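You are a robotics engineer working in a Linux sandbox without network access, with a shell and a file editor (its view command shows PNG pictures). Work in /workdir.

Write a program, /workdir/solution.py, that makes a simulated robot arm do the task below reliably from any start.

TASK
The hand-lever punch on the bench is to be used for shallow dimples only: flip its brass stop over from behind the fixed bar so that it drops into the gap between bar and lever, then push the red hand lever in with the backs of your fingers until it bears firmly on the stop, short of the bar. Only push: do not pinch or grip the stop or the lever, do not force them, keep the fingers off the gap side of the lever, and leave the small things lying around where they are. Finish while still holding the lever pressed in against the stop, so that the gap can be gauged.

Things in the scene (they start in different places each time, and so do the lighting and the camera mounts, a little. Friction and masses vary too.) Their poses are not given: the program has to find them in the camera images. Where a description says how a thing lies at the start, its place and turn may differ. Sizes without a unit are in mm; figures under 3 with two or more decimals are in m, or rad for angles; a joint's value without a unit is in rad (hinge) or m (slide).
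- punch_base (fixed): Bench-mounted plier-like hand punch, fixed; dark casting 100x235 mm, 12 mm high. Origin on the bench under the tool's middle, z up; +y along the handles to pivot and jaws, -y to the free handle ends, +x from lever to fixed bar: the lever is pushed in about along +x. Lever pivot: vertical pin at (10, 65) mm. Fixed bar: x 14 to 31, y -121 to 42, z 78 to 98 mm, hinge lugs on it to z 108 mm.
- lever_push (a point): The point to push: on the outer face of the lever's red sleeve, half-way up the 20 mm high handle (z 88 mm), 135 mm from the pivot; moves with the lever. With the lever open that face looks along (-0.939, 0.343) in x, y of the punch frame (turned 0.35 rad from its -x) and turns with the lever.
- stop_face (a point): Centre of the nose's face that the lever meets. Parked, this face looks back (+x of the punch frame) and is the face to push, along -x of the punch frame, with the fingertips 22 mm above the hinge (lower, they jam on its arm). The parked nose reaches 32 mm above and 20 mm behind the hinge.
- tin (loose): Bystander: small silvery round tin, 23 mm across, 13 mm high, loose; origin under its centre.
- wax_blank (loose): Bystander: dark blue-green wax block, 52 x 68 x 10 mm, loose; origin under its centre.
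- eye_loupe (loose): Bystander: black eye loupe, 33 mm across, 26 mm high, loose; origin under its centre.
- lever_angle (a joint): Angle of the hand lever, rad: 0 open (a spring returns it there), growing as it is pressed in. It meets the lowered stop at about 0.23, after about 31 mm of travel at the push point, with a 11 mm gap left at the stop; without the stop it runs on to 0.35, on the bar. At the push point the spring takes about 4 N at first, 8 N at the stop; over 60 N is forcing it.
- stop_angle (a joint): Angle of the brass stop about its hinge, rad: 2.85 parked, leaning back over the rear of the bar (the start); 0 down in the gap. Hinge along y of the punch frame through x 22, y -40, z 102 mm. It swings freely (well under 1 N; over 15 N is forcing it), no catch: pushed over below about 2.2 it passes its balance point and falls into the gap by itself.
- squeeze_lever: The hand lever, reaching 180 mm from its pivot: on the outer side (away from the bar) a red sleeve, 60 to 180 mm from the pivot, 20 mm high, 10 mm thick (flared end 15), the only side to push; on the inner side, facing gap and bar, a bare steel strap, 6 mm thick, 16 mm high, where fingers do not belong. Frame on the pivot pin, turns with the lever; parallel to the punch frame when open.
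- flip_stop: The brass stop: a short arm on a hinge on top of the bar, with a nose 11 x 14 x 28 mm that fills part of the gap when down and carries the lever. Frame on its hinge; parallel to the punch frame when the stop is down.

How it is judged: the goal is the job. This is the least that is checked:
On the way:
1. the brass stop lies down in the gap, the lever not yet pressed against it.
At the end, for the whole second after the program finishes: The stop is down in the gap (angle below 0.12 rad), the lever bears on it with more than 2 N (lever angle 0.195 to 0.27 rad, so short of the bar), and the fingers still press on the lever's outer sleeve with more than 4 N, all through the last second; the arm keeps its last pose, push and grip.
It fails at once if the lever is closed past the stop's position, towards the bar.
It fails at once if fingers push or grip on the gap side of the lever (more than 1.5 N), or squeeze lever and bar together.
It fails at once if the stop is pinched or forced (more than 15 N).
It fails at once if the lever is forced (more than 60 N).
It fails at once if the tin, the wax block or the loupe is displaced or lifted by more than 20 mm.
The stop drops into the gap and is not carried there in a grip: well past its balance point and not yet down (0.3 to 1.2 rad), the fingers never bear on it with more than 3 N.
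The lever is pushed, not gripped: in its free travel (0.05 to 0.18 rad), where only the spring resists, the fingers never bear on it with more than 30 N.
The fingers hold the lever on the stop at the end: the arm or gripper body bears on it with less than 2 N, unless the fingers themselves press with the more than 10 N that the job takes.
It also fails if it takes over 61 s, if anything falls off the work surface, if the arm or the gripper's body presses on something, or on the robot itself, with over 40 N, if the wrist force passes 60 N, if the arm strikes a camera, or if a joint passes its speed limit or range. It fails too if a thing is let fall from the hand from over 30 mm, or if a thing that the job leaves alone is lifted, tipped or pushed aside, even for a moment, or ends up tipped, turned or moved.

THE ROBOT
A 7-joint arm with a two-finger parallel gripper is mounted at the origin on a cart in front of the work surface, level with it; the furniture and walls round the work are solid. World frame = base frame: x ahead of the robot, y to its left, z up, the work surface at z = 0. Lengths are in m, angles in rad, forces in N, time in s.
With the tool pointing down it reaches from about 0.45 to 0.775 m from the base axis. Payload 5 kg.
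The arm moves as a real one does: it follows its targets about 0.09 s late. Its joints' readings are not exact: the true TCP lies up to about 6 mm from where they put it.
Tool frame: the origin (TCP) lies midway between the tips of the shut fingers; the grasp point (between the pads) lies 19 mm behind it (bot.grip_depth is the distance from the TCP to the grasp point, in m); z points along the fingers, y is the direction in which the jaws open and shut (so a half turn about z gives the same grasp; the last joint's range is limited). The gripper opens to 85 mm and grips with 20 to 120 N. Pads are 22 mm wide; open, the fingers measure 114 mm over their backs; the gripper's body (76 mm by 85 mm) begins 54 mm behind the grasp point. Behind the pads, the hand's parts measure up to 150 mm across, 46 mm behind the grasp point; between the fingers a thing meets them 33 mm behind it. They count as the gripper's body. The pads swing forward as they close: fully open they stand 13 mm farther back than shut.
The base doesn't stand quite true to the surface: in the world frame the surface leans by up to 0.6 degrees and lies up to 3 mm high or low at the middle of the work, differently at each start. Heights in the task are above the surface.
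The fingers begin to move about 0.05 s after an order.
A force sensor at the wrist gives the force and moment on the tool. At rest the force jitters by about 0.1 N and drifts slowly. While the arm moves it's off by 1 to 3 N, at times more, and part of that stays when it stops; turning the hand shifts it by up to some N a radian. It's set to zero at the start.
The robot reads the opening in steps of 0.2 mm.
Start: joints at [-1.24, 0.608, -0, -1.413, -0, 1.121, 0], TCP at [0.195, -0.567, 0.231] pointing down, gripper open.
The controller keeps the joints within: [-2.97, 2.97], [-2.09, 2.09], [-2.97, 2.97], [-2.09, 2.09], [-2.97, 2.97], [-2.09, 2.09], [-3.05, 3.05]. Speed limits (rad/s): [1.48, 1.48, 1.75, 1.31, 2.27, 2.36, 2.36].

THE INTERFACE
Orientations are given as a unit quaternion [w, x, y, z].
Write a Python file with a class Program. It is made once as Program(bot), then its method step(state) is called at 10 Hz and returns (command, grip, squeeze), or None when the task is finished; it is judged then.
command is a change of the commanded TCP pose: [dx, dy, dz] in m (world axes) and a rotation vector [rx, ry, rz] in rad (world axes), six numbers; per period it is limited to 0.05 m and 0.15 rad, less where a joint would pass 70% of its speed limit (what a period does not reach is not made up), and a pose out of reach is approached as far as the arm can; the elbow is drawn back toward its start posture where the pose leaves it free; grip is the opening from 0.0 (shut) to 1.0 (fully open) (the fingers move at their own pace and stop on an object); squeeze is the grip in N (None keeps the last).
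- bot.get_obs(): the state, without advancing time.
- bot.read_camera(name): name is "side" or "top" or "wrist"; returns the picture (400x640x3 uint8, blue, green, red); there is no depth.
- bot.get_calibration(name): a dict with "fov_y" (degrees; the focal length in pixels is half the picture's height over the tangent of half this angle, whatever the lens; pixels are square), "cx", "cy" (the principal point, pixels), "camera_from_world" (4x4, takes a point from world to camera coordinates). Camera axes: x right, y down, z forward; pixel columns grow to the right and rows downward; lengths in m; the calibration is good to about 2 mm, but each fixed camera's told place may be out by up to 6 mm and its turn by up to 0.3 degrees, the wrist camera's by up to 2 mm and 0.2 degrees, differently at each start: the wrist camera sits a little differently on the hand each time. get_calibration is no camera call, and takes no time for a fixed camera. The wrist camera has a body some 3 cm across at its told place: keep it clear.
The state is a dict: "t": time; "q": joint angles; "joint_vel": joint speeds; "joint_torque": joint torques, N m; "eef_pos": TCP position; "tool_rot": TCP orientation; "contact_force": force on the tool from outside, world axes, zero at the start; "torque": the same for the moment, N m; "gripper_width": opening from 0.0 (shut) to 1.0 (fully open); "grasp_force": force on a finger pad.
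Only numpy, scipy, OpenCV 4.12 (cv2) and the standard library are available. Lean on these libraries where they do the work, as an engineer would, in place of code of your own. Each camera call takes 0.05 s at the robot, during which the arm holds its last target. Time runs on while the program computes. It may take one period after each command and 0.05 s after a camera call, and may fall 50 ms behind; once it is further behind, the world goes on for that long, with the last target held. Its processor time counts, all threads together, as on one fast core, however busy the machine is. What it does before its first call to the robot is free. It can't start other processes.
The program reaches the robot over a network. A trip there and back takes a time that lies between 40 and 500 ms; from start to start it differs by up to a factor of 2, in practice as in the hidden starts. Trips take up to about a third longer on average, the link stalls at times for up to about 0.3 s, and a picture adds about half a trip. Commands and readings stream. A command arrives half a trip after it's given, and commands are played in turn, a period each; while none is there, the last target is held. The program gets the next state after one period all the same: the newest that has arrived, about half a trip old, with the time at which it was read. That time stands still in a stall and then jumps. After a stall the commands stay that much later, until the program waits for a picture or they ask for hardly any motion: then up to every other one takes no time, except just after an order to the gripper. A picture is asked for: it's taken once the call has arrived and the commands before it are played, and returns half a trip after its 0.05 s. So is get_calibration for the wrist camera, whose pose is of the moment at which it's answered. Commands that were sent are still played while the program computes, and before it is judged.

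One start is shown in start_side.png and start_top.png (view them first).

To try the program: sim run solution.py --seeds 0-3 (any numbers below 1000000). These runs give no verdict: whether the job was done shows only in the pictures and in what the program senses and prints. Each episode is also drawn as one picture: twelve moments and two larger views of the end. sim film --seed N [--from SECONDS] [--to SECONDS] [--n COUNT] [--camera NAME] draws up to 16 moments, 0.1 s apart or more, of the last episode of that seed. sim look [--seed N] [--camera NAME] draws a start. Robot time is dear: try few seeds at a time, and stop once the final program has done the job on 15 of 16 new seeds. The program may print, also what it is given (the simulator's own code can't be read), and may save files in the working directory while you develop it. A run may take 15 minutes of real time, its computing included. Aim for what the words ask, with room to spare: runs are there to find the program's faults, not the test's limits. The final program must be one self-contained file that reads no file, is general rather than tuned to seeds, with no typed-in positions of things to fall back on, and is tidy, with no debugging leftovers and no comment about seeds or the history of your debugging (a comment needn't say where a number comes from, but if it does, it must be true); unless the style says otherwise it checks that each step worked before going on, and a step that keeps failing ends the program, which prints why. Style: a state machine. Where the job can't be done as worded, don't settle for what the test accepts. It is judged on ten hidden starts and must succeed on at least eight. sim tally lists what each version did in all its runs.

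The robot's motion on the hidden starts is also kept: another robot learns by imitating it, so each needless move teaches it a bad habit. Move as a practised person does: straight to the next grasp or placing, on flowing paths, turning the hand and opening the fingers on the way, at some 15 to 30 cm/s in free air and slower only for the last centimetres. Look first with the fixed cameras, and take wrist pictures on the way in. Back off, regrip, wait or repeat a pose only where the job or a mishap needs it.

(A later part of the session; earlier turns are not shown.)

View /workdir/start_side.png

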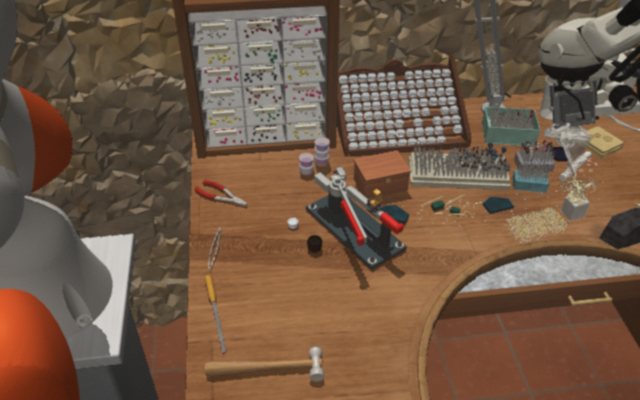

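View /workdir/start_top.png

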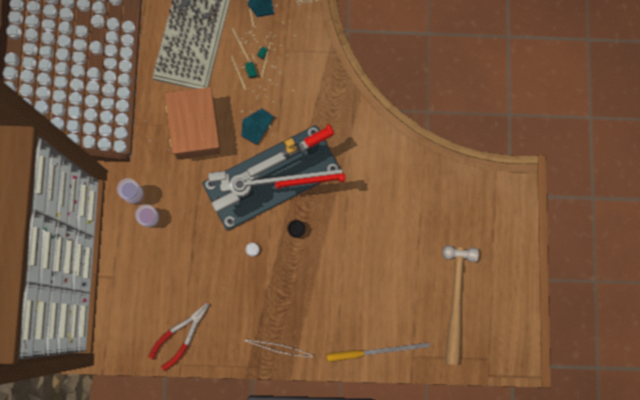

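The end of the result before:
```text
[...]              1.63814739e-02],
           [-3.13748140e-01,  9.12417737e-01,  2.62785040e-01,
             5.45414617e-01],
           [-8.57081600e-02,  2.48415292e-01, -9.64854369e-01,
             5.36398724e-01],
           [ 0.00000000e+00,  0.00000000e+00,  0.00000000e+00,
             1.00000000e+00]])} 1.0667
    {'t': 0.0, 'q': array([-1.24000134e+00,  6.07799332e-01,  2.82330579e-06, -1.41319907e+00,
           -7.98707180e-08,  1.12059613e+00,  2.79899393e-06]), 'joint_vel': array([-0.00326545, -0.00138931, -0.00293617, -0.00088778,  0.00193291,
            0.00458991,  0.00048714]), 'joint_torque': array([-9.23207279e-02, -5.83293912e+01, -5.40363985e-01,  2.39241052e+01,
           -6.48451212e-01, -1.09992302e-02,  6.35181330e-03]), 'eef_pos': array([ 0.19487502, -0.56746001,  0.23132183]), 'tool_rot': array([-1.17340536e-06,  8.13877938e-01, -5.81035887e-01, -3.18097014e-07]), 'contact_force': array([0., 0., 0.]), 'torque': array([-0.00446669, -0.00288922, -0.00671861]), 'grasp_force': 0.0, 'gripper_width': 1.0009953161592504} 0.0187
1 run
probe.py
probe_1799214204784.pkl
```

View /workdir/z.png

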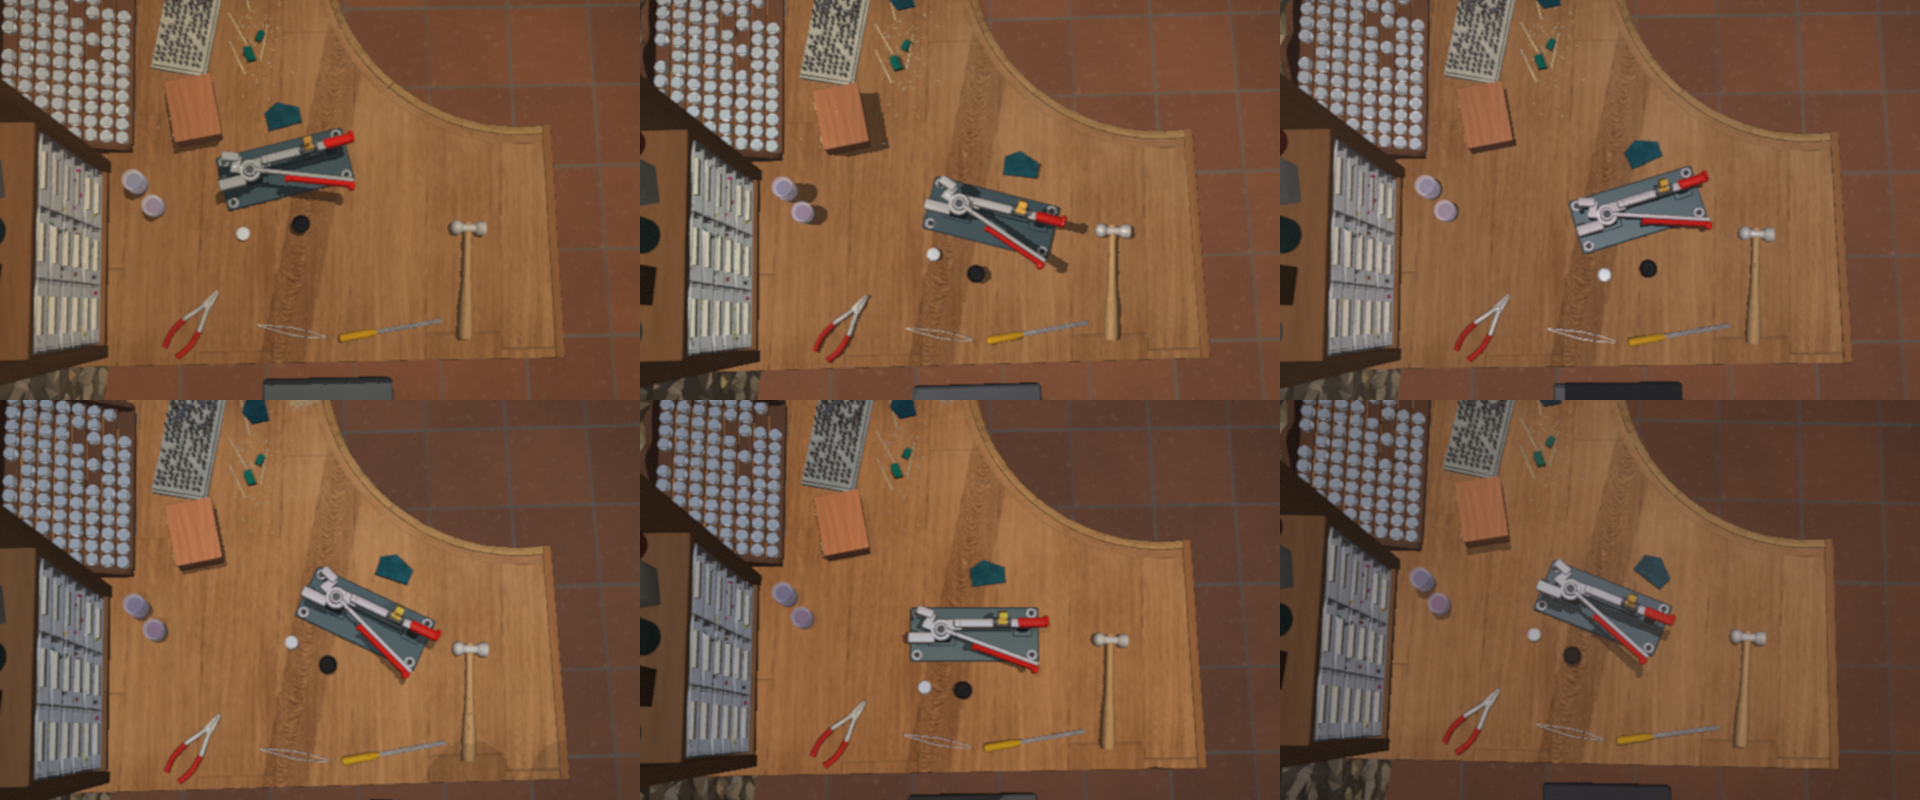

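```bash
cd /workdir; ls pics; python3 -c "
import cv2,pickle,glob,numpy as np
from scipy.spatial.transform import Rotation as R
d=pickle.load(open(glob.glob('dev/probe_*.pkl')[0],'rb'))
cv2.imwrite('z.png',cv2.hconcat([d[k][0] for k in ('top','side','wrist')]))
st=d['st'];T=np.eye(4);q=st['tool_rot'];T[:3,:3]=R.from_quat([*q[1:],q[0]]).as_matrix();T[:3,3]=st['eef_pos']
np.set_printoptions(precision=4,suppress=True)
print(T);print(np.linalg.inv(T)@np.linalg.inv(d['wrist'][1]['camera_from_world']))
for k in ('top','side'):print(np.linalg.inv(d[k][1]['camera_from_world'])[:3,3])
"; sim film --seed 0 --n 2
```

View /workdir/z.png

```text
look_1.png
look_2.png
look_3.png
look_4.png
look_5.png
look_6.png
look_7.png
[[ 0.3248 -0.9458  0.      0.1949]
 [-0.9458 -0.3248  0.     -0.5675]
 [-0.     -0.     -1.      0.2313]
 [ 0.      0.      0.      1.    ]]
[[ 0.0005 -0.9649 -0.2628  0.0672]
 [ 1.      0.0004  0.0004 -0.0168]
 [-0.0003 -0.2628  0.9649 -0.1429]
 [ 0.      0.      0.      1.    ]]
[0.365  0.0686 1.3991]
[ 0.4146 -0.9084  0.9821]
picture: /workdir/pics/part_0_0.png
```

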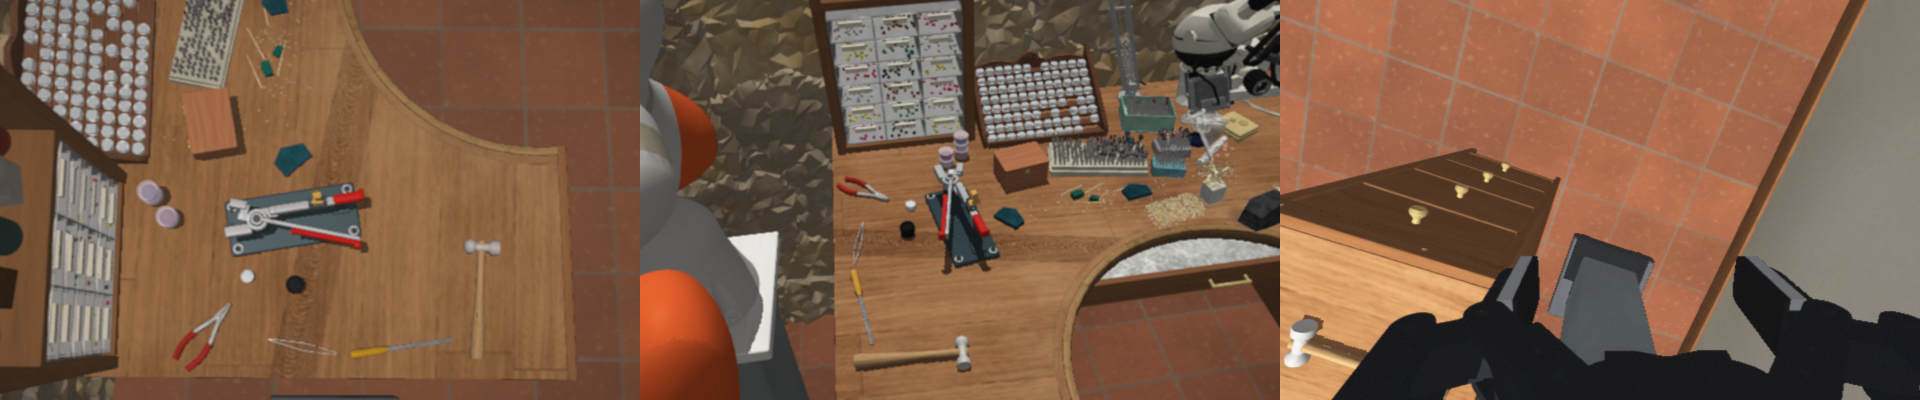

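```bash
cd /workdir; cat > dev/common.py <<'E'
import numpy as np, cv2
from scipy.spatial.transform import Rotation as R
def K(c):
    f=200/np.tan(np.radians(c['fov_y'])/2); return f,c['cx'],c['cy']
def back(c,uv,z):
    f,cx,cy=K(c);T=np.linalg.inv(c['camera_from_world']);uv=np.atleast_2d(uv)
    d=np.c_[(uv[:,0]-cx)/f,(uv[:,1]-cy)/f,np.ones(len(uv))]@T[:3,:3].T
    return T[:3,3]+d*((z-T[2,3])/d[:,2])[:,None]
def proj(c,P):
    f,cx,cy=K(c);T=c['camera_from_world'];p=P@T[:3,:3].T+T[:3,3]
    return p[...,:2]/p[...,2:]*f+[cx,cy]
def red(im):
    b,g,r=cv2.split(im.astype(np.float32)); return (r-np.maximum(g,b))/(r+10)
def coarse(im,c):
    n,l,s,_=cv2.connectedComponentsWithStats((red(im)>.55).astype(np.uint8))
    B=[]
    for i in range(1,n):
        if s[i,4]<60: continue
        v,u=np.nonzero(l==i);P=back(c,np.c_[u,v],.092)[:,:2];m=P.mean(0)
        w,V=np.linalg.eigh(np.cov(P.T));B.append((m,np.sqrt(12*w),V[:,1]))
    print([(b[0].round(3),b[1].round(3)) for b in B])
    lev=min(B,key=lambda b:abs(b[1][1]-.12)+abs(b[1][0]-.011)*3)
    cap=min([b for b in B if b is not lev],key=lambda b:np.linalg.norm(b[0]-lev[0]))
    a=lev[2]*np.sign(lev[2]@(cap[0]-lev[0]))
    n=np.array([-a[1],a[0]])
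    yaw=np.arctan2(n[1],n[0])+.35
    Rz=R.from_euler('z',yaw).as_matrix()
    o=np.r_[lev[0],0]-Rz@np.array([.01-.12*.343-.007*.939,.065-.12*.939+.007*.343,0])
    print(o,yaw,Rz.T@(np.r_[cap[0],0]-o))
    return o,yaw
E
cat dev/common.py > dev/survey.py; cat >> dev/survey.py <<'E'
import pickle
def rot(st):
    q=st['tool_rot'];return R.from_quat([*q[1:],q[0]])
class Program:
    def __init__(s,bot):
        s.bot=bot; s.g=s.run(); next(s.g); s.log=[]; s.pics=[]
    def step(s,st):
        s.log.append((st,getattr(s,'p',None)))
        try: return s.g.send(st)
        except StopIteration:
            pickle.dump((s.o,s.yaw,s.pics,s.log),open('/workdir/dev/survey.pkl','wb')); return None
    def go(s,p,yaw,v=.2):
        p=s.o+R.from_euler('z',s.yaw).apply(np.array(p)/1000)
        r=R.from_euler('z',s.yaw+yaw-np.pi/2)*R.from_euler('x',np.pi)
        d=p-s.p;w=(r*s.r.inv()).as_rotvec()
        n=int(max(np.linalg.norm(d)/v,np.linalg.norm(w)/.7,.3)*15)
        u=np.linspace(0,1,n+1);u=u*u*(3-2*u)
        for k in np.diff(u):
            s.p=s.p+d*k
            s.st=yield (np.r_[d*k,w*k],0.,60)
        s.r=r
        for k in range(3): s.st=yield (np.zeros(6),0.,60)
    def pic(s,n='wrist'):
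        s.pics.append((n,s.bot.read_camera(n),s.bot.get_calibration(n),s.bot.get_obs()))
    def run(s):
        st=yield
        s.p=st['eef_pos'].copy();s.r=rot(st)
        s.pic('top');s.pic('side');s.pic()
        s.o,s.yaw=coarse(*s.pics[0][1:3])
        for p,y in [((40,-60,220),0),((60,-40,170),0),((20,20,170),0),((20,-90,160),0),((-70,-45,160),-.3),((-30,-30,160),-1.2),((0,-40,160),1.2),((90,0,160),.5)]:
            yield from s.go(p,y); s.pic()
        s.pic('side')
E
python3 -c "
import sys,pickle,glob;sys.path.insert(0,'dev')
from common import *
d=pickle.load(open(glob.glob('dev/probe_*.pkl')[0],'rb'))
coarse(*d['top'])
for i in range(1,7):coarse(cv2.imread(f'pics/look_{i}.png'),d['top'][1])
"
```

```text
[(array([0.579, 0.006]), array([0.018, 0.052])), (array([0.511, 0.043]), array([0.01 , 0.121])), (array([0.333, 0.281]), array([0.01 , 0.052])), (array([0.311, 0.254]), array([0.01 , 0.053]))]
[0.54133948 0.09365592 0.        ] 0.1461965823680232 [ 0.024764   -0.09253408  0.        ]
[(array([0.679, 0.023]), array([0.018, 0.052])), (array([0.607, 0.054]), array([0.01 , 0.122])), (array([0.352, 0.299]), array([0.01 , 0.053])), (array([0.331, 0.272]), array([0.01 , 0.053]))]
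[0.6325941  0.10711092 0.        ] 0.23859204930078937 [ 0.02483766 -0.09288578  0.        ]
[(array([ 0.542, -0.098]), array([0.017, 0.051])), (array([ 0.495, -0.037]), array([0.009, 0.12 ])), (array([0.345, 0.282]), array([0.009, 0.051])), (array([0.325, 0.255]), array([0.01 , 0.052]))]
[ 0.54279316 -0.00264745  0.        ] -0.253244529232162 [ 0.02309795 -0.09269849  0.        ]
[(array([ 0.608, -0.104]), array([0.017, 0.051])), (array([ 0.536, -0.075]), array([0.01 , 0.121])), (array([0.347, 0.28 ]), array([0.009, 0.052])), (array([0.326, 0.253]), array([0.009, 0.051]))]
[ 0.55907573 -0.02079727  0.        ] 0.293145058781763 [ 0.02330317 -0.09372424  0.        ]
[(array([ 0.522, -0.122]), array([0.018, 0.052])), (array([ 0.487, -0.052]), array([0.01 , 0.122])), (array([0.312, 0.295]), array([0.009, 0.053])), (array([0.291, 0.268]), array([0.01 , 0.053]))]
[ 0.54109478 -0.02725264  0.        ] -0.45153220426833807 [ 0.02403604 -0.0931212   0.        ]
[(array([ 0.537, -0.069]), array([0.016, 0.051])), (array([ 0.477, -0.021]), array([0.01 , 0.119])), (array([0.336, 0.286]), array([0.009, 0.053])), (array([0.316, 0.259]), array([0.01 , 0.052]))]
[0.51461549 0.02410585 0.        ] -0.00021735235982606183 [ 0.02233693 -0.09319693  0.        ]
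[(array([ 0.547, -0.045]), array([0.015, 0.051])), (array([0.508, 0.021]), array([0.009, 0.12 ])), (array([0.359, 0.299]), array([0.009, 0.052])), (array([0.337, 0.273]), array([0.009, 0.051]))]
[0.55986789 0.04867221 0.        ] -0.38727565735229297 [ 0.02338528 -0.09169043  0.        ]
```

```bash
cd /workdir; sim run dev/survey.py --seeds 0; python3 -c "
import cv2,pickle,numpy as np
o,yaw,pics,log=pickle.load(open('dev/survey.pkl','rb'))
ims=[p[1] for p in pics[3:]]
cv2.imwrite('z.png',cv2.vconcat([cv2.hconcat(ims[i:i+3]) for i in (0,3,6)]))
np.set_printoptions(precision=4,suppress=True)
for st,p in log[:70]:print(round(st['t'],2),st['eef_pos'],p,st['contact_force'].round(1),round(st['gripper_width'],3))
"
```

View /workdir/z.png

```text
seed 0: ran (26.0 s)
  peaks (forces smoothed over 0.04 s; joint_speed as a share of its limit): {'wrist_N': 2.36, 'joint_speed': 0.48}
  printed:
    [(array([0.579, 0.006]), array([0.018, 0.052])), (array([0.511, 0.043]), array([0.01 , 0.121])), (array([0.333, 0.281]), array([0.01 , 0.052])), (array([0.311, 0.254]), array([0.01 , 0.053]))]
    [0.54133948 0.09365592 0.        ] 0.1461965823680232 [ 0.024764   -0.09253408  0.        ]
seed 0 drawn, picture: /workdir/pics/film_2_0.png
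1 run
0.0 [ 0.1949 -0.5675  0.2313] None [0. 0. 0.] 1.001
1.14 [ 0.1949 -0.5675  0.2313] [ 0.1953 -0.5668  0.2313] [ 0.  -0.  -0.1] 1.001
1.27 [ 0.1949 -0.5675  0.2313] [ 0.1965 -0.565   0.2313] [ 0.2  0.2 -0.3] 1.001
1.35 [ 0.195  -0.5674  0.2313] [ 0.1984 -0.562   0.2312] [ 0.  -0.4 -0.2] 0.972
1.47 [ 0.1955 -0.5664  0.2313] [ 0.2011 -0.558   0.2311] [-0.1 -0.   0. ] 0.79
1.56 [ 0.1967 -0.5647  0.2313] [ 0.2044 -0.5528  0.231 ] [-0.7 -0.1 -0.2] 0.634
1.64 [ 0.1983 -0.5622  0.2312] [ 0.2084 -0.5466  0.2309] [ 0.2 -0.4  0.5] 0.485
1.74 [ 0.2008 -0.5582  0.2311] [ 0.2131 -0.5395  0.2308] [ 0. -0. -0.] 0.3
1.86 [ 0.2047 -0.5523  0.231 ] [ 0.2183 -0.5314  0.2306] [-0.1 -0.8 -0.3] 0.084
1.93 [ 0.2077 -0.5477  0.2309] [ 0.2241 -0.5225  0.2305] [ 0.2 -0.1  0.1] 0.002
2.04 [ 0.2127 -0.5401  0.2308] [ 0.2305 -0.5127  0.2303] [ 0.1 -0.1 -0.4] 0.0
2.13 [ 0.2174 -0.5328  0.2307] [ 0.2373 -0.5021  0.2301] [-0.5 -0.  -0. ] 0.0
2.27 [ 0.2251 -0.5209  0.2305] [ 0.2447 -0.4908  0.2299] [-0.6  0.1  0.4] 0.0
2.37 [ 0.2316 -0.511   0.2303] [ 0.2525 -0.4788  0.2297] [-0.8 -0.1 -0.6] 0.0
2.45 [ 0.2373 -0.5022  0.2301] [ 0.2607 -0.4661  0.2294] [-0.4  0.5 -0.4] 0.0
2.56 [ 0.2453 -0.4899  0.2299] [ 0.2693 -0.4529  0.2292] [-0.2 -0.1  0.3] 0.0
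2.65 [ 0.2525 -0.4789  0.2297] [ 0.2783 -0.439   0.2289] [ 0.1 -0.2 -0.3] 0.0
2.76 [ 0.2614 -0.4652  0.2294] [ 0.2876 -0.4247  0.2287] [ 0.5  0.8 -0.9] 0.0
2.86 [ 0.2701 -0.4519  0.2292] [ 0.2972 -0.4099  0.2284] [-0.4 -0.3  0.1] 0.0
2.97 [ 0.2798 -0.4369  0.2289] [ 0.3071 -0.3947  0.2281] [0.1 0.4 0.4] 0.0
3.06 [ 0.2884 -0.4237  0.2287] [ 0.3172 -0.3792  0.2278] [ 0.3 -0.1  0.4] 0.0
3.17 [ 0.2988 -0.4077  0.2284] [ 0.3276 -0.3633  0.2275] [-0.5  0.  -0.8] 0.0
3.27 [ 0.3088 -0.3924  0.2281] [ 0.3381 -0.3471  0.2272] [ 0.1 -0.1  0.5] 0.0
3.35 [ 0.3172 -0.3795  0.2278] [ 0.3487 -0.3307  0.2269] [-0.5 -1.1  0.3] 0.0
3.47 [ 0.3293 -0.3609  0.2275] [ 0.3595 -0.3141  0.2266] [-0.5  0.3 -0.2] 0.0
3.57 [ 0.3398 -0.3447  0.2272] [ 0.3704 -0.2974  0.2263] [-0.1 -1.  -0.2] 0.0
3.67 [ 0.3505 -0.3283  0.2269] [ 0.3813 -0.2805  0.226 ] [-0.5 -0.1 -0.3] 0.0
3.74 [ 0.3585 -0.3158  0.2266] [ 0.3923 -0.2637  0.2257] [-0.6 -0.4 -0.2] 0.0
3.87 [ 0.3722 -0.295   0.2263] [ 0.4032 -0.2468  0.2253] [ 0.4  0.2 -0.6] 0.0
3.95 [ 0.3812 -0.2809  0.226 ] [ 0.4142 -0.23    0.225 ] [-0.1  0.3 -0.5] 0.0
4.06 [ 0.3931 -0.2627  0.2256] [ 0.425  -0.2132  0.2247] [ 0.1 -0.2  0.8] 0.0
4.16 [ 0.4041 -0.2458  0.2253] [ 0.4358 -0.1967  0.2244] [ 0.1 -1.5 -0.5] 0.0
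4.26 [ 0.415 -0.229  0.225] [ 0.4465 -0.1802  0.2241] [ 0.4 -0.8  0.3] 0.0
4.37 [ 0.4267 -0.2109  0.2247] [ 0.457  -0.1641  0.2238] [-0.8  0.2 -0.6] 0.0
4.47 [ 0.4375 -0.1944  0.2244] [ 0.4673 -0.1482  0.2235] [-0.1  0.7 -0.8] 0.0
4.57 [ 0.4481 -0.178   0.2241] [ 0.4774 -0.1326  0.2232] [ 0.5  0.2 -0.5] 0.0
4.66 [ 0.4577 -0.1632  0.2238] [ 0.4873 -0.1174  0.2229] [ 0.3 -0.4 -0.2] 0.0
4.77 [ 0.4689 -0.146   0.2235] [ 0.4969 -0.1026  0.2227] [-0.9 -0.9  0. ] 0.0
4.84 [ 0.4765 -0.1343  0.2233] [ 0.5062 -0.0883  0.2224] [-0.1 -0.   0. ] 0.0
4.96 [ 0.488  -0.1166  0.2229] [ 0.5152 -0.0745  0.2221] [-0.1  0.1  0.1] 0.0
5.07 [ 0.4983 -0.1006  0.2226] [ 0.5238 -0.0612  0.2219] [ 0.1 -0.5 -1.1] 0.0
5.17 [ 0.5076 -0.0864  0.2224] [ 0.532  -0.0486  0.2217] [-0.6 -1.4 -0.7] 0.0
5.25 [ 0.515  -0.0749  0.2222] [ 0.5398 -0.0366  0.2214] [-0.2 -1.5  0.1] 0.0
5.36 [ 0.5244 -0.0606  0.2219] [ 0.5472 -0.0252  0.2212] [0.  0.3 0.4] 0.0
5.47 [ 0.5332 -0.0469  0.2216] [ 0.5541 -0.0147  0.221 ] [-0.4  0.2 -0. ] 0.0
5.57 [ 0.5409 -0.035   0.2214] [ 0.5604 -0.0049  0.2208] [-0.4 -0.5  0.3] 0.0
5.66 [ 0.5476 -0.0247  0.2212] [0.5662 0.0041 0.2207] [0.6 0.3 0.1] 0.0
5.77 [ 0.555  -0.0133  0.221 ] [0.5715 0.0121 0.2205] [ 0.3 -0.2 -0.1] 0.0
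5.83 [ 0.5587 -0.0076  0.2209] [0.5761 0.0193 0.2204] [ 0.3 -0.2 -0. ] 0.0
5.97 [0.567  0.0052 0.2207] [0.5801 0.0255 0.2203] [ 0.6 -0.   0.8] 0.0
6.06 [0.5717 0.0125 0.2205] [0.5835 0.0306 0.2202] [ 0.4  0.3 -0.2] 0.0
6.16 [0.5763 0.0196 0.2204] [0.5861 0.0347 0.2201] [-0.2  0.4  0.1] 0.0
6.27 [0.5806 0.0261 0.2203] [0.5881 0.0377 0.22  ] [-0.5 -0.3 -0.3] 0.0
6.36 [0.5836 0.0307 0.2202] [0.5893 0.0395 0.22  ] [ 0.2  0.  -0.2] 0.0
6.47 [0.5863 0.035  0.2201] [0.5897 0.0401 0.22  ] [-0.4  0.1  0.1] 0.0
6.56 [0.588  0.0377 0.22  ] [0.5897 0.0401 0.22  ] [-0.4 -0.3 -0.4] 0.0
6.67 [0.5892 0.0395 0.22  ] [0.5897 0.0401 0.22  ] [ 0.3  0.2 -0.2] 0.0
6.74 [0.5896 0.04   0.22  ] [0.5897 0.0401 0.22  ] [-0.   0.5 -0.1] 0.0
7.37 [0.5897 0.0401 0.22  ] [0.5923 0.0437 0.2122] [-0.3  0.4 -0.4] 0.0
7.48 [0.5897 0.0401 0.22  ] [0.5981 0.0515 0.195 ] [-0.   0.3 -0.4] 0.0
7.58 [0.5907 0.0412 0.2176] [0.6039 0.0593 0.1778] [ 0.4 -0.4  0.6] 0.0
7.68 [0.5943 0.0457 0.2075] [0.6065 0.0628 0.17  ] [-1.1 -0.7  1.6] 0.0
7.79 [0.6001 0.0539 0.1897] [0.6065 0.0628 0.17  ] [0.1 0.5 0.2] 0.0
7.87 [0.6035 0.059  0.1785] [0.6065 0.0628 0.17  ] [ 0.6  1.  -1.4] 0.0
7.99 [0.6061 0.0626 0.1704] [0.6065 0.0628 0.17  ] [-0.1  0.1 -1.1] 0.0
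8.61 [0.6065 0.0628 0.17  ] [0.6015 0.0684 0.17  ] [-0.   0.1  0.2] 0.0
8.73 [0.6065 0.0628 0.17  ] [0.5895 0.0817 0.17  ] [0.3 0.1 0.2] 0.0
8.83 [0.6042 0.0652 0.17  ] [0.5752 0.0975 0.17  ] [ 0.3 -0.5 -0.4] 0.0
8.94 [0.5964 0.074  0.17  ] [0.5632 0.1108 0.17  ] [-0.  -1.4 -0.3] 0.0
9.02 [0.5872 0.0844 0.17  ] [0.5582 0.1164 0.17  ] [ 0.3 -0.6  0.2] 0.0
```

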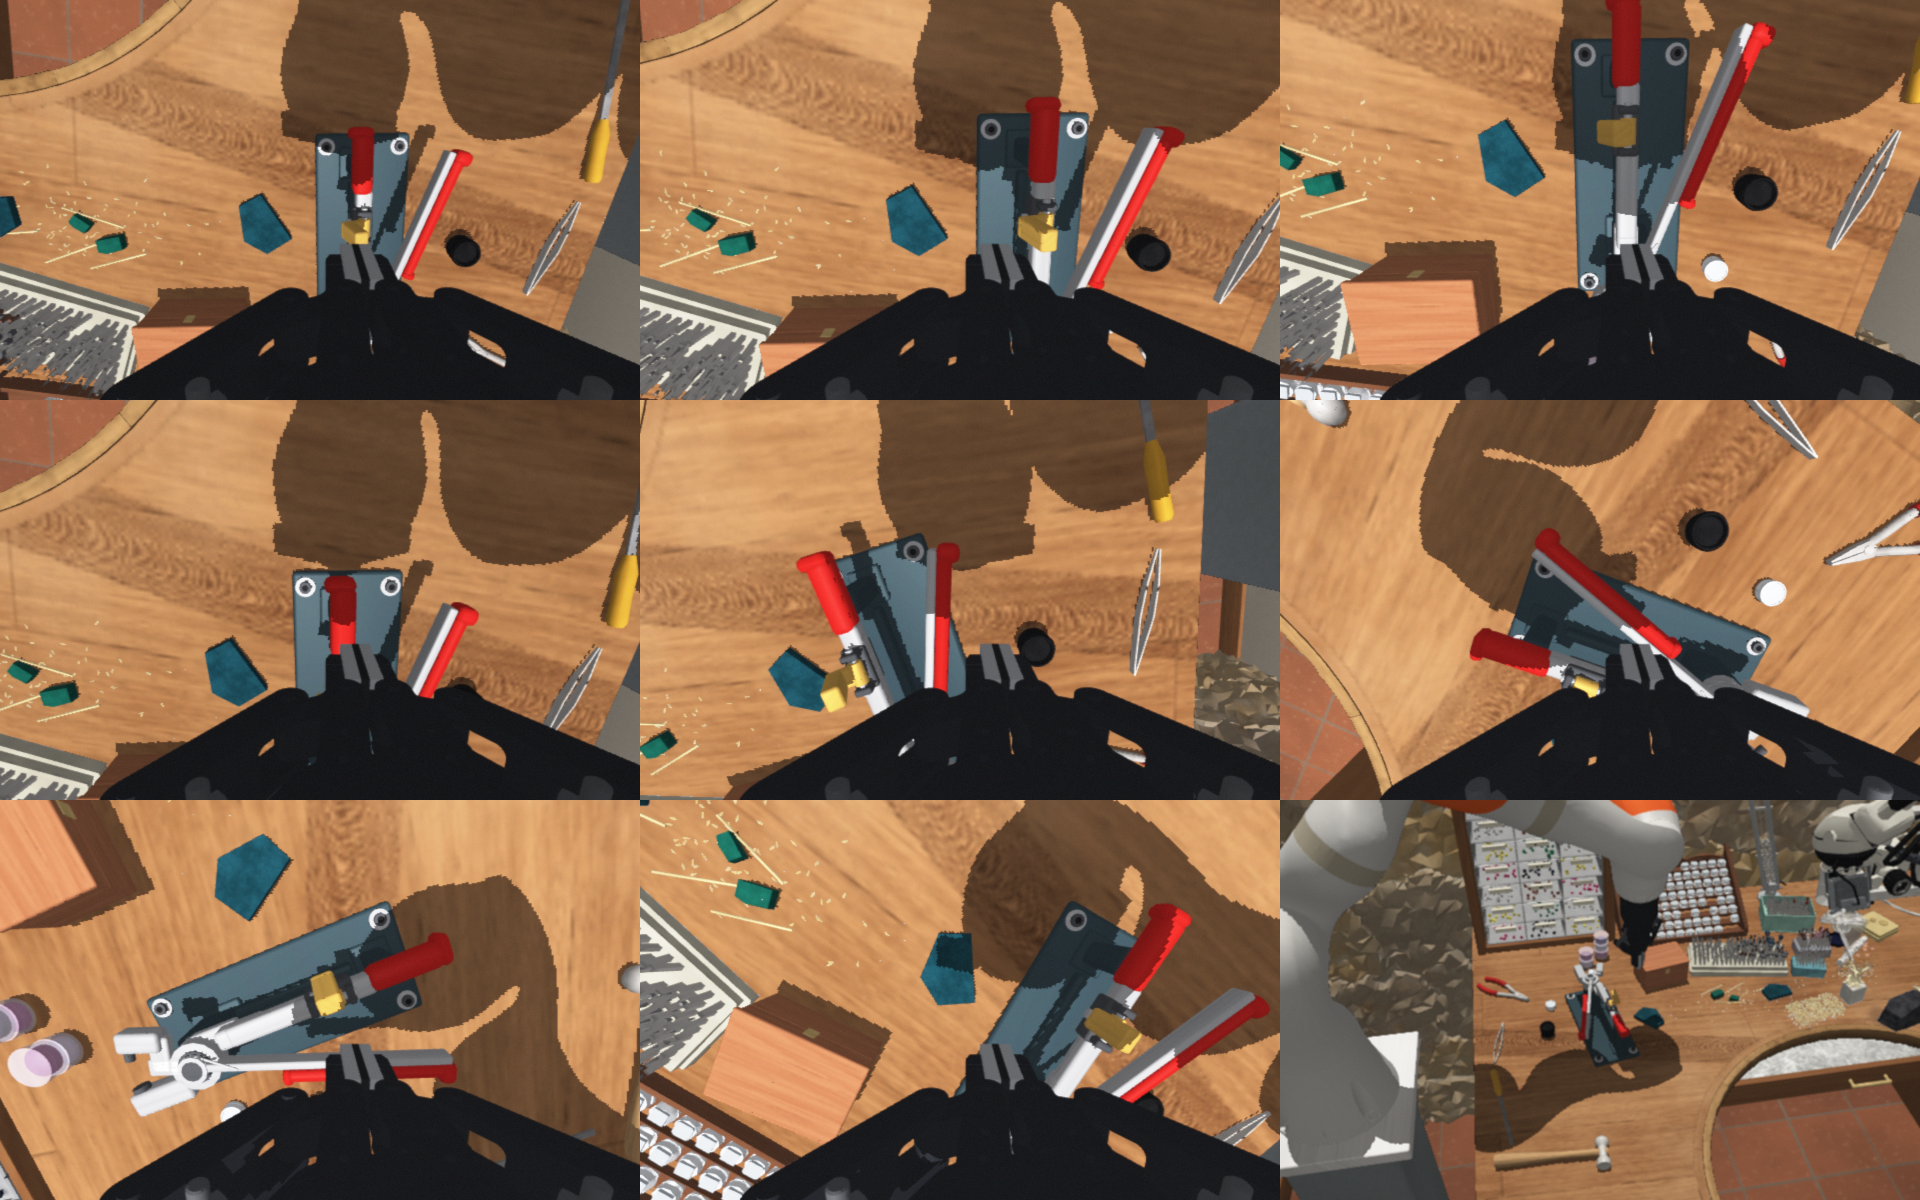

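```bash
cd /workdir; python3 -c "
import sys;sys.path.insert(0,'dev')
from common import *
import pickle
o,yaw,pics,log=pickle.load(open('dev/survey.pkl','rb'))
ims=[pics[4][1][70:320,300:570],pics[5][1][0:250,270:540],pics[7][1][100:350,130:400],pics[9][1][100:350,230:500]]
ims=[cv2.resize(i,None,fx=1.8,fy=1.8,interpolation=cv2.INTER_CUBIC) for i in ims]
m=[cv2.applyColorMap(np.clip(red(i)*255,0,255).astype(np.uint8),cv2.COLORMAP_TURBO) for i in ims]
cv2.imwrite('z.png',cv2.vconcat([cv2.hconcat(ims),cv2.hconcat(m)]))
print(pics[4][1][150,380:425]); print(pics[4][1][200,470:505])
np.set_printoptions(precision=4,suppress=True)
for p in pics[2:-1]:
  st=p[3];T=np.eye(4);q=st['tool_rot'];T[:3,:3]=R.from_quat([*q[1:],q[0]]).as_matrix();T[:3,3]=st['eef_pos']
  H=np.linalg.inv(T)@np.linalg.inv(p[2]['camera_from_world']);print(H[:3,3],R.from_matrix(H[:3,:3]).as_rotvec())
"
```

View /workdir/z.png

```text
[[ 42  37  30]
 [ 39  36  27]
 [ 39  35  27]
 [ 38  34  26]
 [ 39  36  25]
 [ 41  37  29]
 [ 40  36  28]
 [ 37  36  28]
 [ 37  34  48]
 [ 29  28  85]
 [ 20  20 110]
 [ 18  19 114]
 [ 20  21 118]
 [ 20  20 119]
 [ 21  24 122]
 [ 20  22 125]
 [ 22  23 127]
 [ 21  23 128]
 [ 22  24 129]
 [ 23  24 131]
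 [ 22  23 130]
 [ 24  24 133]
 [ 24  25 135]
 [ 25  28 137]
 [ 23  23 133]
 [ 24  24 134]
 [ 22  25 134]
 [ 24  25 133]
 [ 23  25 133]
 [ 23  24 131]
 [ 20  22 132]
 [ 21  23 132]
 [ 22  25 130]
 [ 20  21 129]
 [ 20  22 129]
 [ 24  24 130]
 [ 24  27 123]
 [ 65  61 110]
 [112 102  88]
 [118 109  85]
 [118 108  85]
 [116 107  85]
 [117 106  82]
 [119 107  84]
 [118 106  82]]
[[ 97  95  94]
 [ 96  93  94]
 [ 96  93  94]
 [ 98  95  96]
 [ 99  97  98]
 [ 99  96  96]
 [ 98  96  96]
 [101  98  98]
 [103 101 100]
 [121 119 118]
 [169 165 165]
 [207 205 204]
 [230 228 228]
 [239 237 237]
 [239 238 238]
 [238 236 236]
 [237 235 235]
 [235 232 233]
 [220 216 223]
 [149 148 193]
 [ 53  53 181]
 [ 34  36 202]
 [ 36  38 222]
 [ 41  45 233]
 [ 44  49 238]
 [ 48  53 243]
 [ 52  57 245]
 [ 53  58 247]
 [ 59  63 249]
 [ 55  60 249]
 [ 49  55 247]
 [ 44  47 244]
 [ 41  45 239]
 [ 46  55 233]
 [ 58  84 212]]
[ 0.0672 -0.0168 -0.1429] [-0.209  -0.2085  1.5603]
[ 0.0672 -0.0168 -0.1429] [-0.209  -0.2085  1.5603]
[ 0.0672 -0.0168 -0.1429] [-0.209  -0.2085  1.5603]
[ 0.0672 -0.0168 -0.1429] [-0.209  -0.2085  1.5603]
[ 0.0672 -0.0168 -0.1429] [-0.209  -0.2085  1.5603]
[ 0.0672 -0.0168 -0.1429] [-0.209  -0.2085  1.5603]
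[ 0.0672 -0.0168 -0.1429] [-0.209  -0.2085  1.5603]
[ 0.0672 -0.0168 -0.1429] [-0.209  -0.2085  1.5603]
[ 0.0672 -0.0168 -0.1429] [-0.209  -0.2085  1.5603]
```

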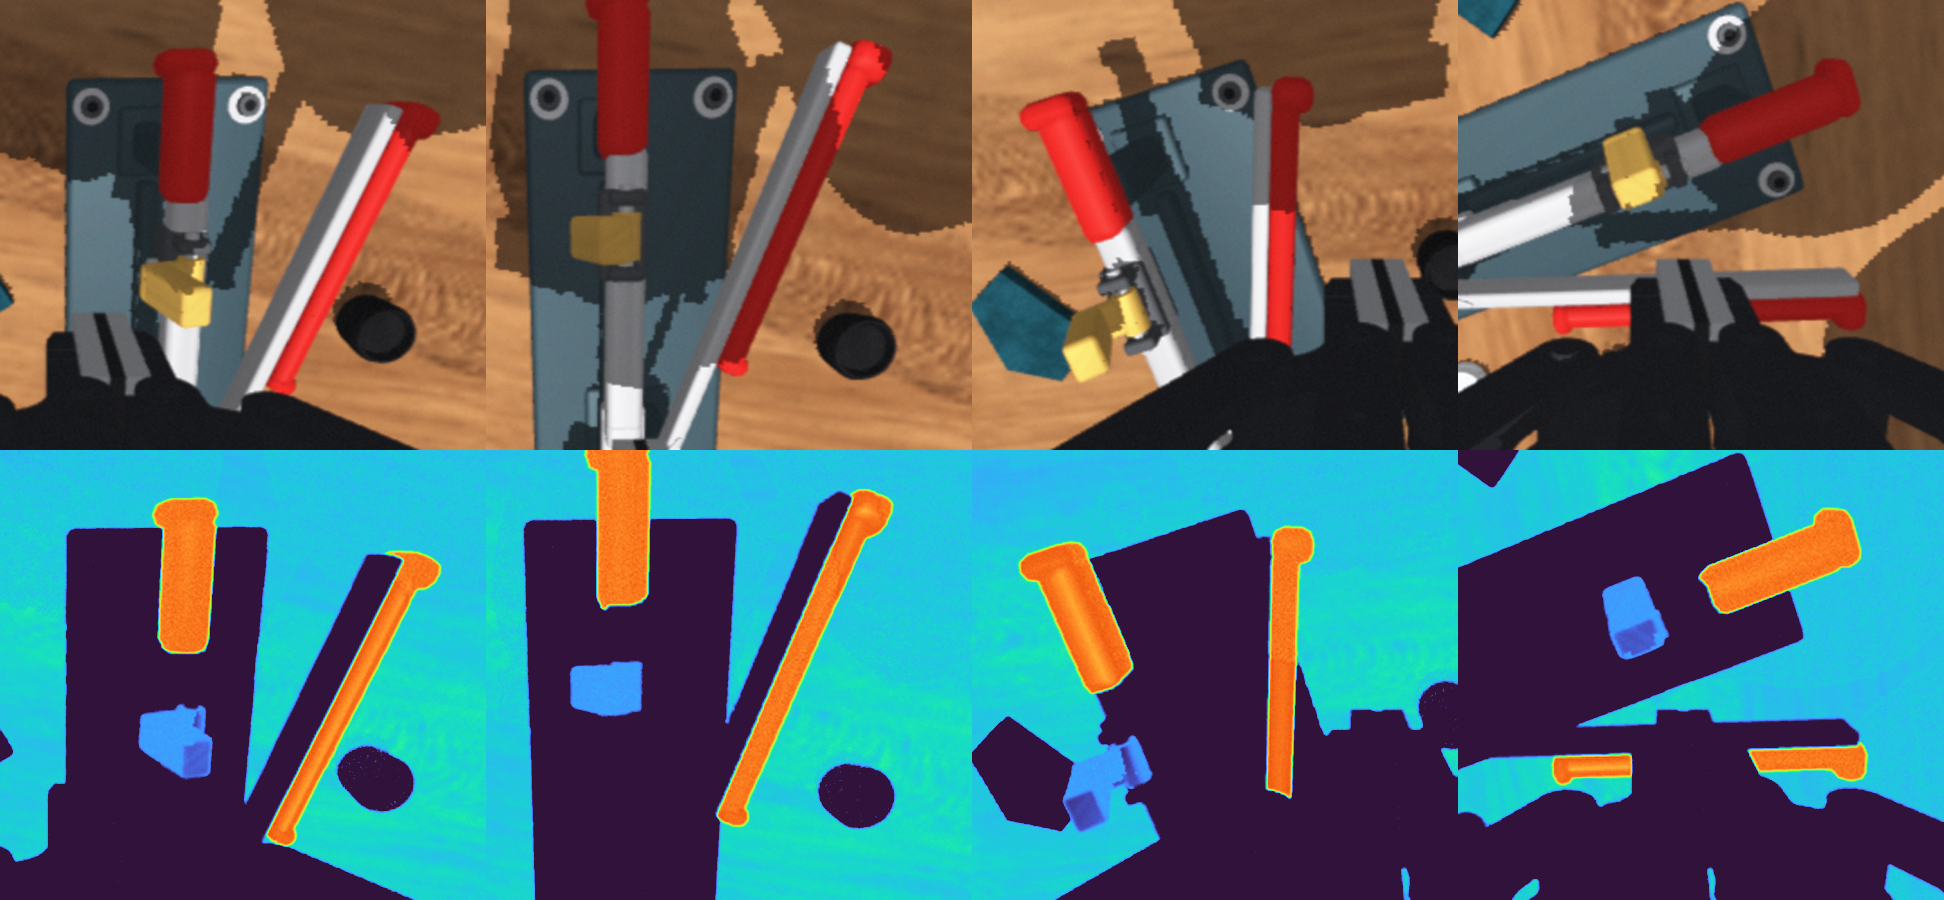

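```bash
cd /workdir; cat > dev/bundle.py <<'E'
import sys;sys.path.insert(0,'dev')
from common import *
import pickle, itertools
from scipy.optimize import least_squares
from scipy.ndimage import map_coordinates
np.set_printoptions(precision=2,suppress=True,linewidth=150)
o,yaw,pics,log=pickle.load(open('dev/survey.pkl','rb'))
D=np.array([d for d in itertools.product((0,1,2),repeat=3) if max(d)==2 or 0],float);D/=np.linalg.norm(D,axis=1)[:,None]
S=np.array(list(itertools.product((-1,1),repeat=3)))
def rbox(x0,x1,y0,y1,z0,z1,r):
    c=np.array([x0+x1,y0+y1,z0+z1])/2;h=np.array([x1-x0,y1-y0,z1-z0])/2
    rr=np.minimum(r,h)
    return (c+S[:,None]*(h-rr+rr*D)).reshape(-1,3)
def sd(uv,pts):
    i=cv2.convexHull(pts.astype(np.float32),returnPoints=False)[:,0];a=pts[i];e=np.roll(a,-1,0)-a
    L=np.linalg.norm(e,axis=1);k=L>1e-3;n=np.c_[e[k,1],-e[k,0]]/L[k,None]
    return (uv@n.T-(a[k]*n).sum(1)).max(1)
def masks(im):
    b,g,r=cv2.split(im.astype(np.float32))
    return (r-np.maximum(g,b))/(r+10)>.58, ((g-b)/(g+10)>.36)&(g>.72*r)
def outline(im,m,isred):
    cs,_=cv2.findContours(m.astype(np.uint8),cv2.RETR_EXTERNAL,cv2.CHAIN_APPROX_NONE)
    cs=[c[:,0] for c in cs if cv2.contourArea(c)>60]
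    if not cs: return np.zeros((0,2))
    p=np.vstack(cs).astype(float)
    sm=cv2.GaussianBlur(m.astype(np.float32),(0,0),1.5);gy,gx=np.gradient(sm)
    ij=p[:,::-1].T.astype(int);n=-np.c_[gx[ij[0],ij[1]],gy[ij[0],ij[1]]];n/=np.linalg.norm(n,axis=1)[:,None]+1e-9
    t=np.linspace(-2,3,11);q=p[:,None]+t[:,None]*n[:,None]
    col=np.stack([map_coordinates(im[...,k].astype(float),[q[...,1],q[...,0]],order=1) for k in range(3)],-1)
    ci,co=col[:,0],col[:,-1];d=ci-co
    a=np.clip(((col-co[:,None])*d[:,None]).sum(-1)/((d*d).sum(-1)[:,None]+1),0,1)
    e=p+n*(np.trapezoid(a,t,axis=1)-2)[:,None]
    ok=(co.max(1)>28)&(p[:,1]>4)&(p[:,1]<395)
    return e[ok],co[ok]
P0=dict(cw=9.5,ch=11,cy0=-121,cy1=-68,cr=5,fw=11.5,fh=13,fy0=-122,fy1=-112,fr=4,
 sx0=-12,sx1=-2,sr=4,s0=60,ex0=-15,ex1=0,e0=168,e1=181,eh=12,er=4,kx0=-13,k0=59,k1=64,kh=11,
 nx0=-20,nx1=-9,nz0=-27,nz1=1,nr=1,aw=7,az0=-4,az1=4,ax1=4)
names=list(P0)
def model(p,lev=0,th=2.85):
    L=lambda P:R.from_euler('z',lev-.35).apply(P)+[10,65,88]
    T=lambda P:R.from_euler('y',th).apply(P)+[22,-40,102]
    cap=[rbox(22.5-p['cw'],22.5+p['cw'],p['cy0'],p['cy1'],88-p['ch'],88+p['ch'],p['cr']),rbox(22.5-p['fw'],22.5+p['fw'],p['fy0'],p['fy1'],88-p['fh'],88+p['fh'],p['fr'])]
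    sl=[L(rbox(p['sx0'],p['sx1'],-178,-p['s0'],-10,10,p['sr'])),L(rbox(p['ex0'],p['ex1'],-p['e1'],-p['e0'],-p['eh'],p['eh'],p['er'])),L(rbox(p['kx0'],p['sx1'],-p['k1'],-p['k0'],-p['kh'],p['kh'],3))]
    st=[T(rbox(p['nx0'],p['nx1'],-7,7,p['nz0'],p['nz1'],p['nr'])),T(rbox(p['nx0'],p['ax1'],-p['aw'],p['aw'],p['az0'],p['az1'],2))]
    return cap,sl,st
def world(x,P): return R.from_rotvec(x[3:6]/100).apply(P)/1000+x[:3]/1000
x0=np.r_[o*1000,0,0,yaw*100]
def dist(parts,x,c,uv): return np.min([sd(uv,proj(c,world(x,P))) for P in parts],0)
V=[]
for _,im,c,st in pics[3:11]:
    mr,mb=masks(im);(a,co),(b,_)=outline(im,mr,1),outline(im,mb,0)
    cap,sl,stp=model(P0)
    steel=(co.max(1)-co.min(1))<.2*co.max(1)
    dc,ds=dist(cap,x0,c,a),dist(sl,x0,c,a)
    V.append((im,c,a[(dc<20)&(dc<ds)],a[(ds<20)&(ds<dc)&~steel],b[dist(stp,x0,c,b)<18]))
def cam(c,m):
    E=np.eye(4);E[:3,:3]=R.from_rotvec(m[:3]/100).as_matrix();E[:3,3]=m[3:6]/1000
    return dict(c,camera_from_world=E@c['camera_from_world'])
def res(z):
    x,m,p=z[:6],z[6:12],dict(zip(names,z[12:]));M=model(p)
    return np.concatenate([dist(M[k],x,cam(v[1],m),v[2+k]) for v in V for k in range(3)]+[m*[8,8,8,1,1,3],(z[12:]-z0[12:])*.3,x[3:5]*3])
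z0=np.r_[x0,np.zeros(6),list(P0.values())]
if __name__=='__main__':
    z=z0.copy();z[:6]=least_squares(lambda x:res(np.r_[x,z0[6:]]),x0,loss='soft_l1',diff_step=None).x
    r=least_squares(res,z,loss='cauchy',f_scale=.7,max_nfev=60);z=r.x
    print(x0,z[:6],z[6:12],np.median(abs(r.fun)));p=dict(zip(names,z[12:].round(1).tolist()));print(p)
    M=model(p);out=[]
    for v in V:
        c=cam(v[1],z[6:12])
        for ks in ((0,1,2),(0,1)):
            f=lambda d:np.concatenate([dist(M[k],z[:6]+np.r_[d[:3],0,0,d[3]],c,v[2+k]) for k in ks])
            print(least_squares(f,np.zeros(4)+.01,loss='cauchy',f_scale=.7).x,end=' ')
        print()
        im=cv2.resize(v[0],None,fx=3,fy=3,interpolation=cv2.INTER_CUBIC)
        for k in range(3):
            for P in M[k]: cv2.polylines(im,[cv2.convexHull((proj(c,world(z[:6],P))*3+1).round().astype(np.int32))],True,(0,255,0),1)
            for u in v[2+k]: cv2.circle(im,tuple((u*3+1).round().astype(int)),1,(255,255,0),-1)
        out.append(im)
    cv2.imwrite('z.png',cv2.vconcat([cv2.hconcat([out[1][210:960,900:1700],out[2][0:750,850:1650]]),cv2.hconcat([out[4][300:1050,380:1180],out[6][250:1000,700:1500]])]))
    pickle.dump((z,p),open('dev/fit.pkl','wb'))
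    print(M[2][0].max(0),M[2][0].min(0))
E
time python3 dev/bundle.py
```

View /workdir/z.png

```text
[541.34  93.66   0.     0.     0.    14.62] [537.66  95.38   6.79   0.69  -0.37  16.  ] [-0.26  0.13  0.38  0.02 -0.32 -0.01] 0.2159240530825599
{'cw': 8.4, 'ch': 8.3, 'cy0': -121.0, 'cy1': -66.7, 'cr': 4.5, 'fw': 12.4, 'fh': 9.8, 'fy0': -120.8, 'fy1': -111.5, 'fr': 5.1, 'sx0': -11.9, 'sx1': -2.0, 'sr': 4.8, 's0': 60.1, 'ex0': -16.7, 'ex1': -1.9, 'e0': 168.1, 'e1': 180.0, 'eh': 10.0, 'er': 4.9, 'kx0': -14.0, 'k0': 60.4, 'k1': 67.5, 'kh': 9.3, 'nx0': -19.3, 'nx1': -8.4, 'nz0': -28.1, 'nz1': 1.0, 'nr': 2.1, 'aw': 7.1, 'az0': -3.7, 'az1': 2.9, 'ax1': 4.6}
[ 0.01  0.1  -0.25  0.07] [-0.05  0.08 -0.33  0.1 ] 
[0.17 0.06 0.48 0.09] [0.23 0.11 0.61 0.09] 
[ 0.05 -0.11 -0.26 -0.07] [ 0.21 -0.26 -0.09 -0.22] 
[0.06 0.01 0.35 0.08] [0.06 0.01 0.35 0.08] 
[-0.02  0.1  -0.05 -0.01] [ 0.03  0.06  0.03 -0.08] 
[-0.23  0.06  0.22 -0.01] [-0.24  0.06  0.2   0.  ] 
[-0.14 -0.16 -0.03  0.1 ] [-0.14 -0.15  0.02  0.11] 
[ 0.13  0.02  0.25 -0.12] [-0.1   0.    0.19  0.06] 
[ 40.23 -33.   133.92] [ 22.51 -47.   104.  ]

real	0m5.704s
user	0m14.039s
sys	0m0.183s
```

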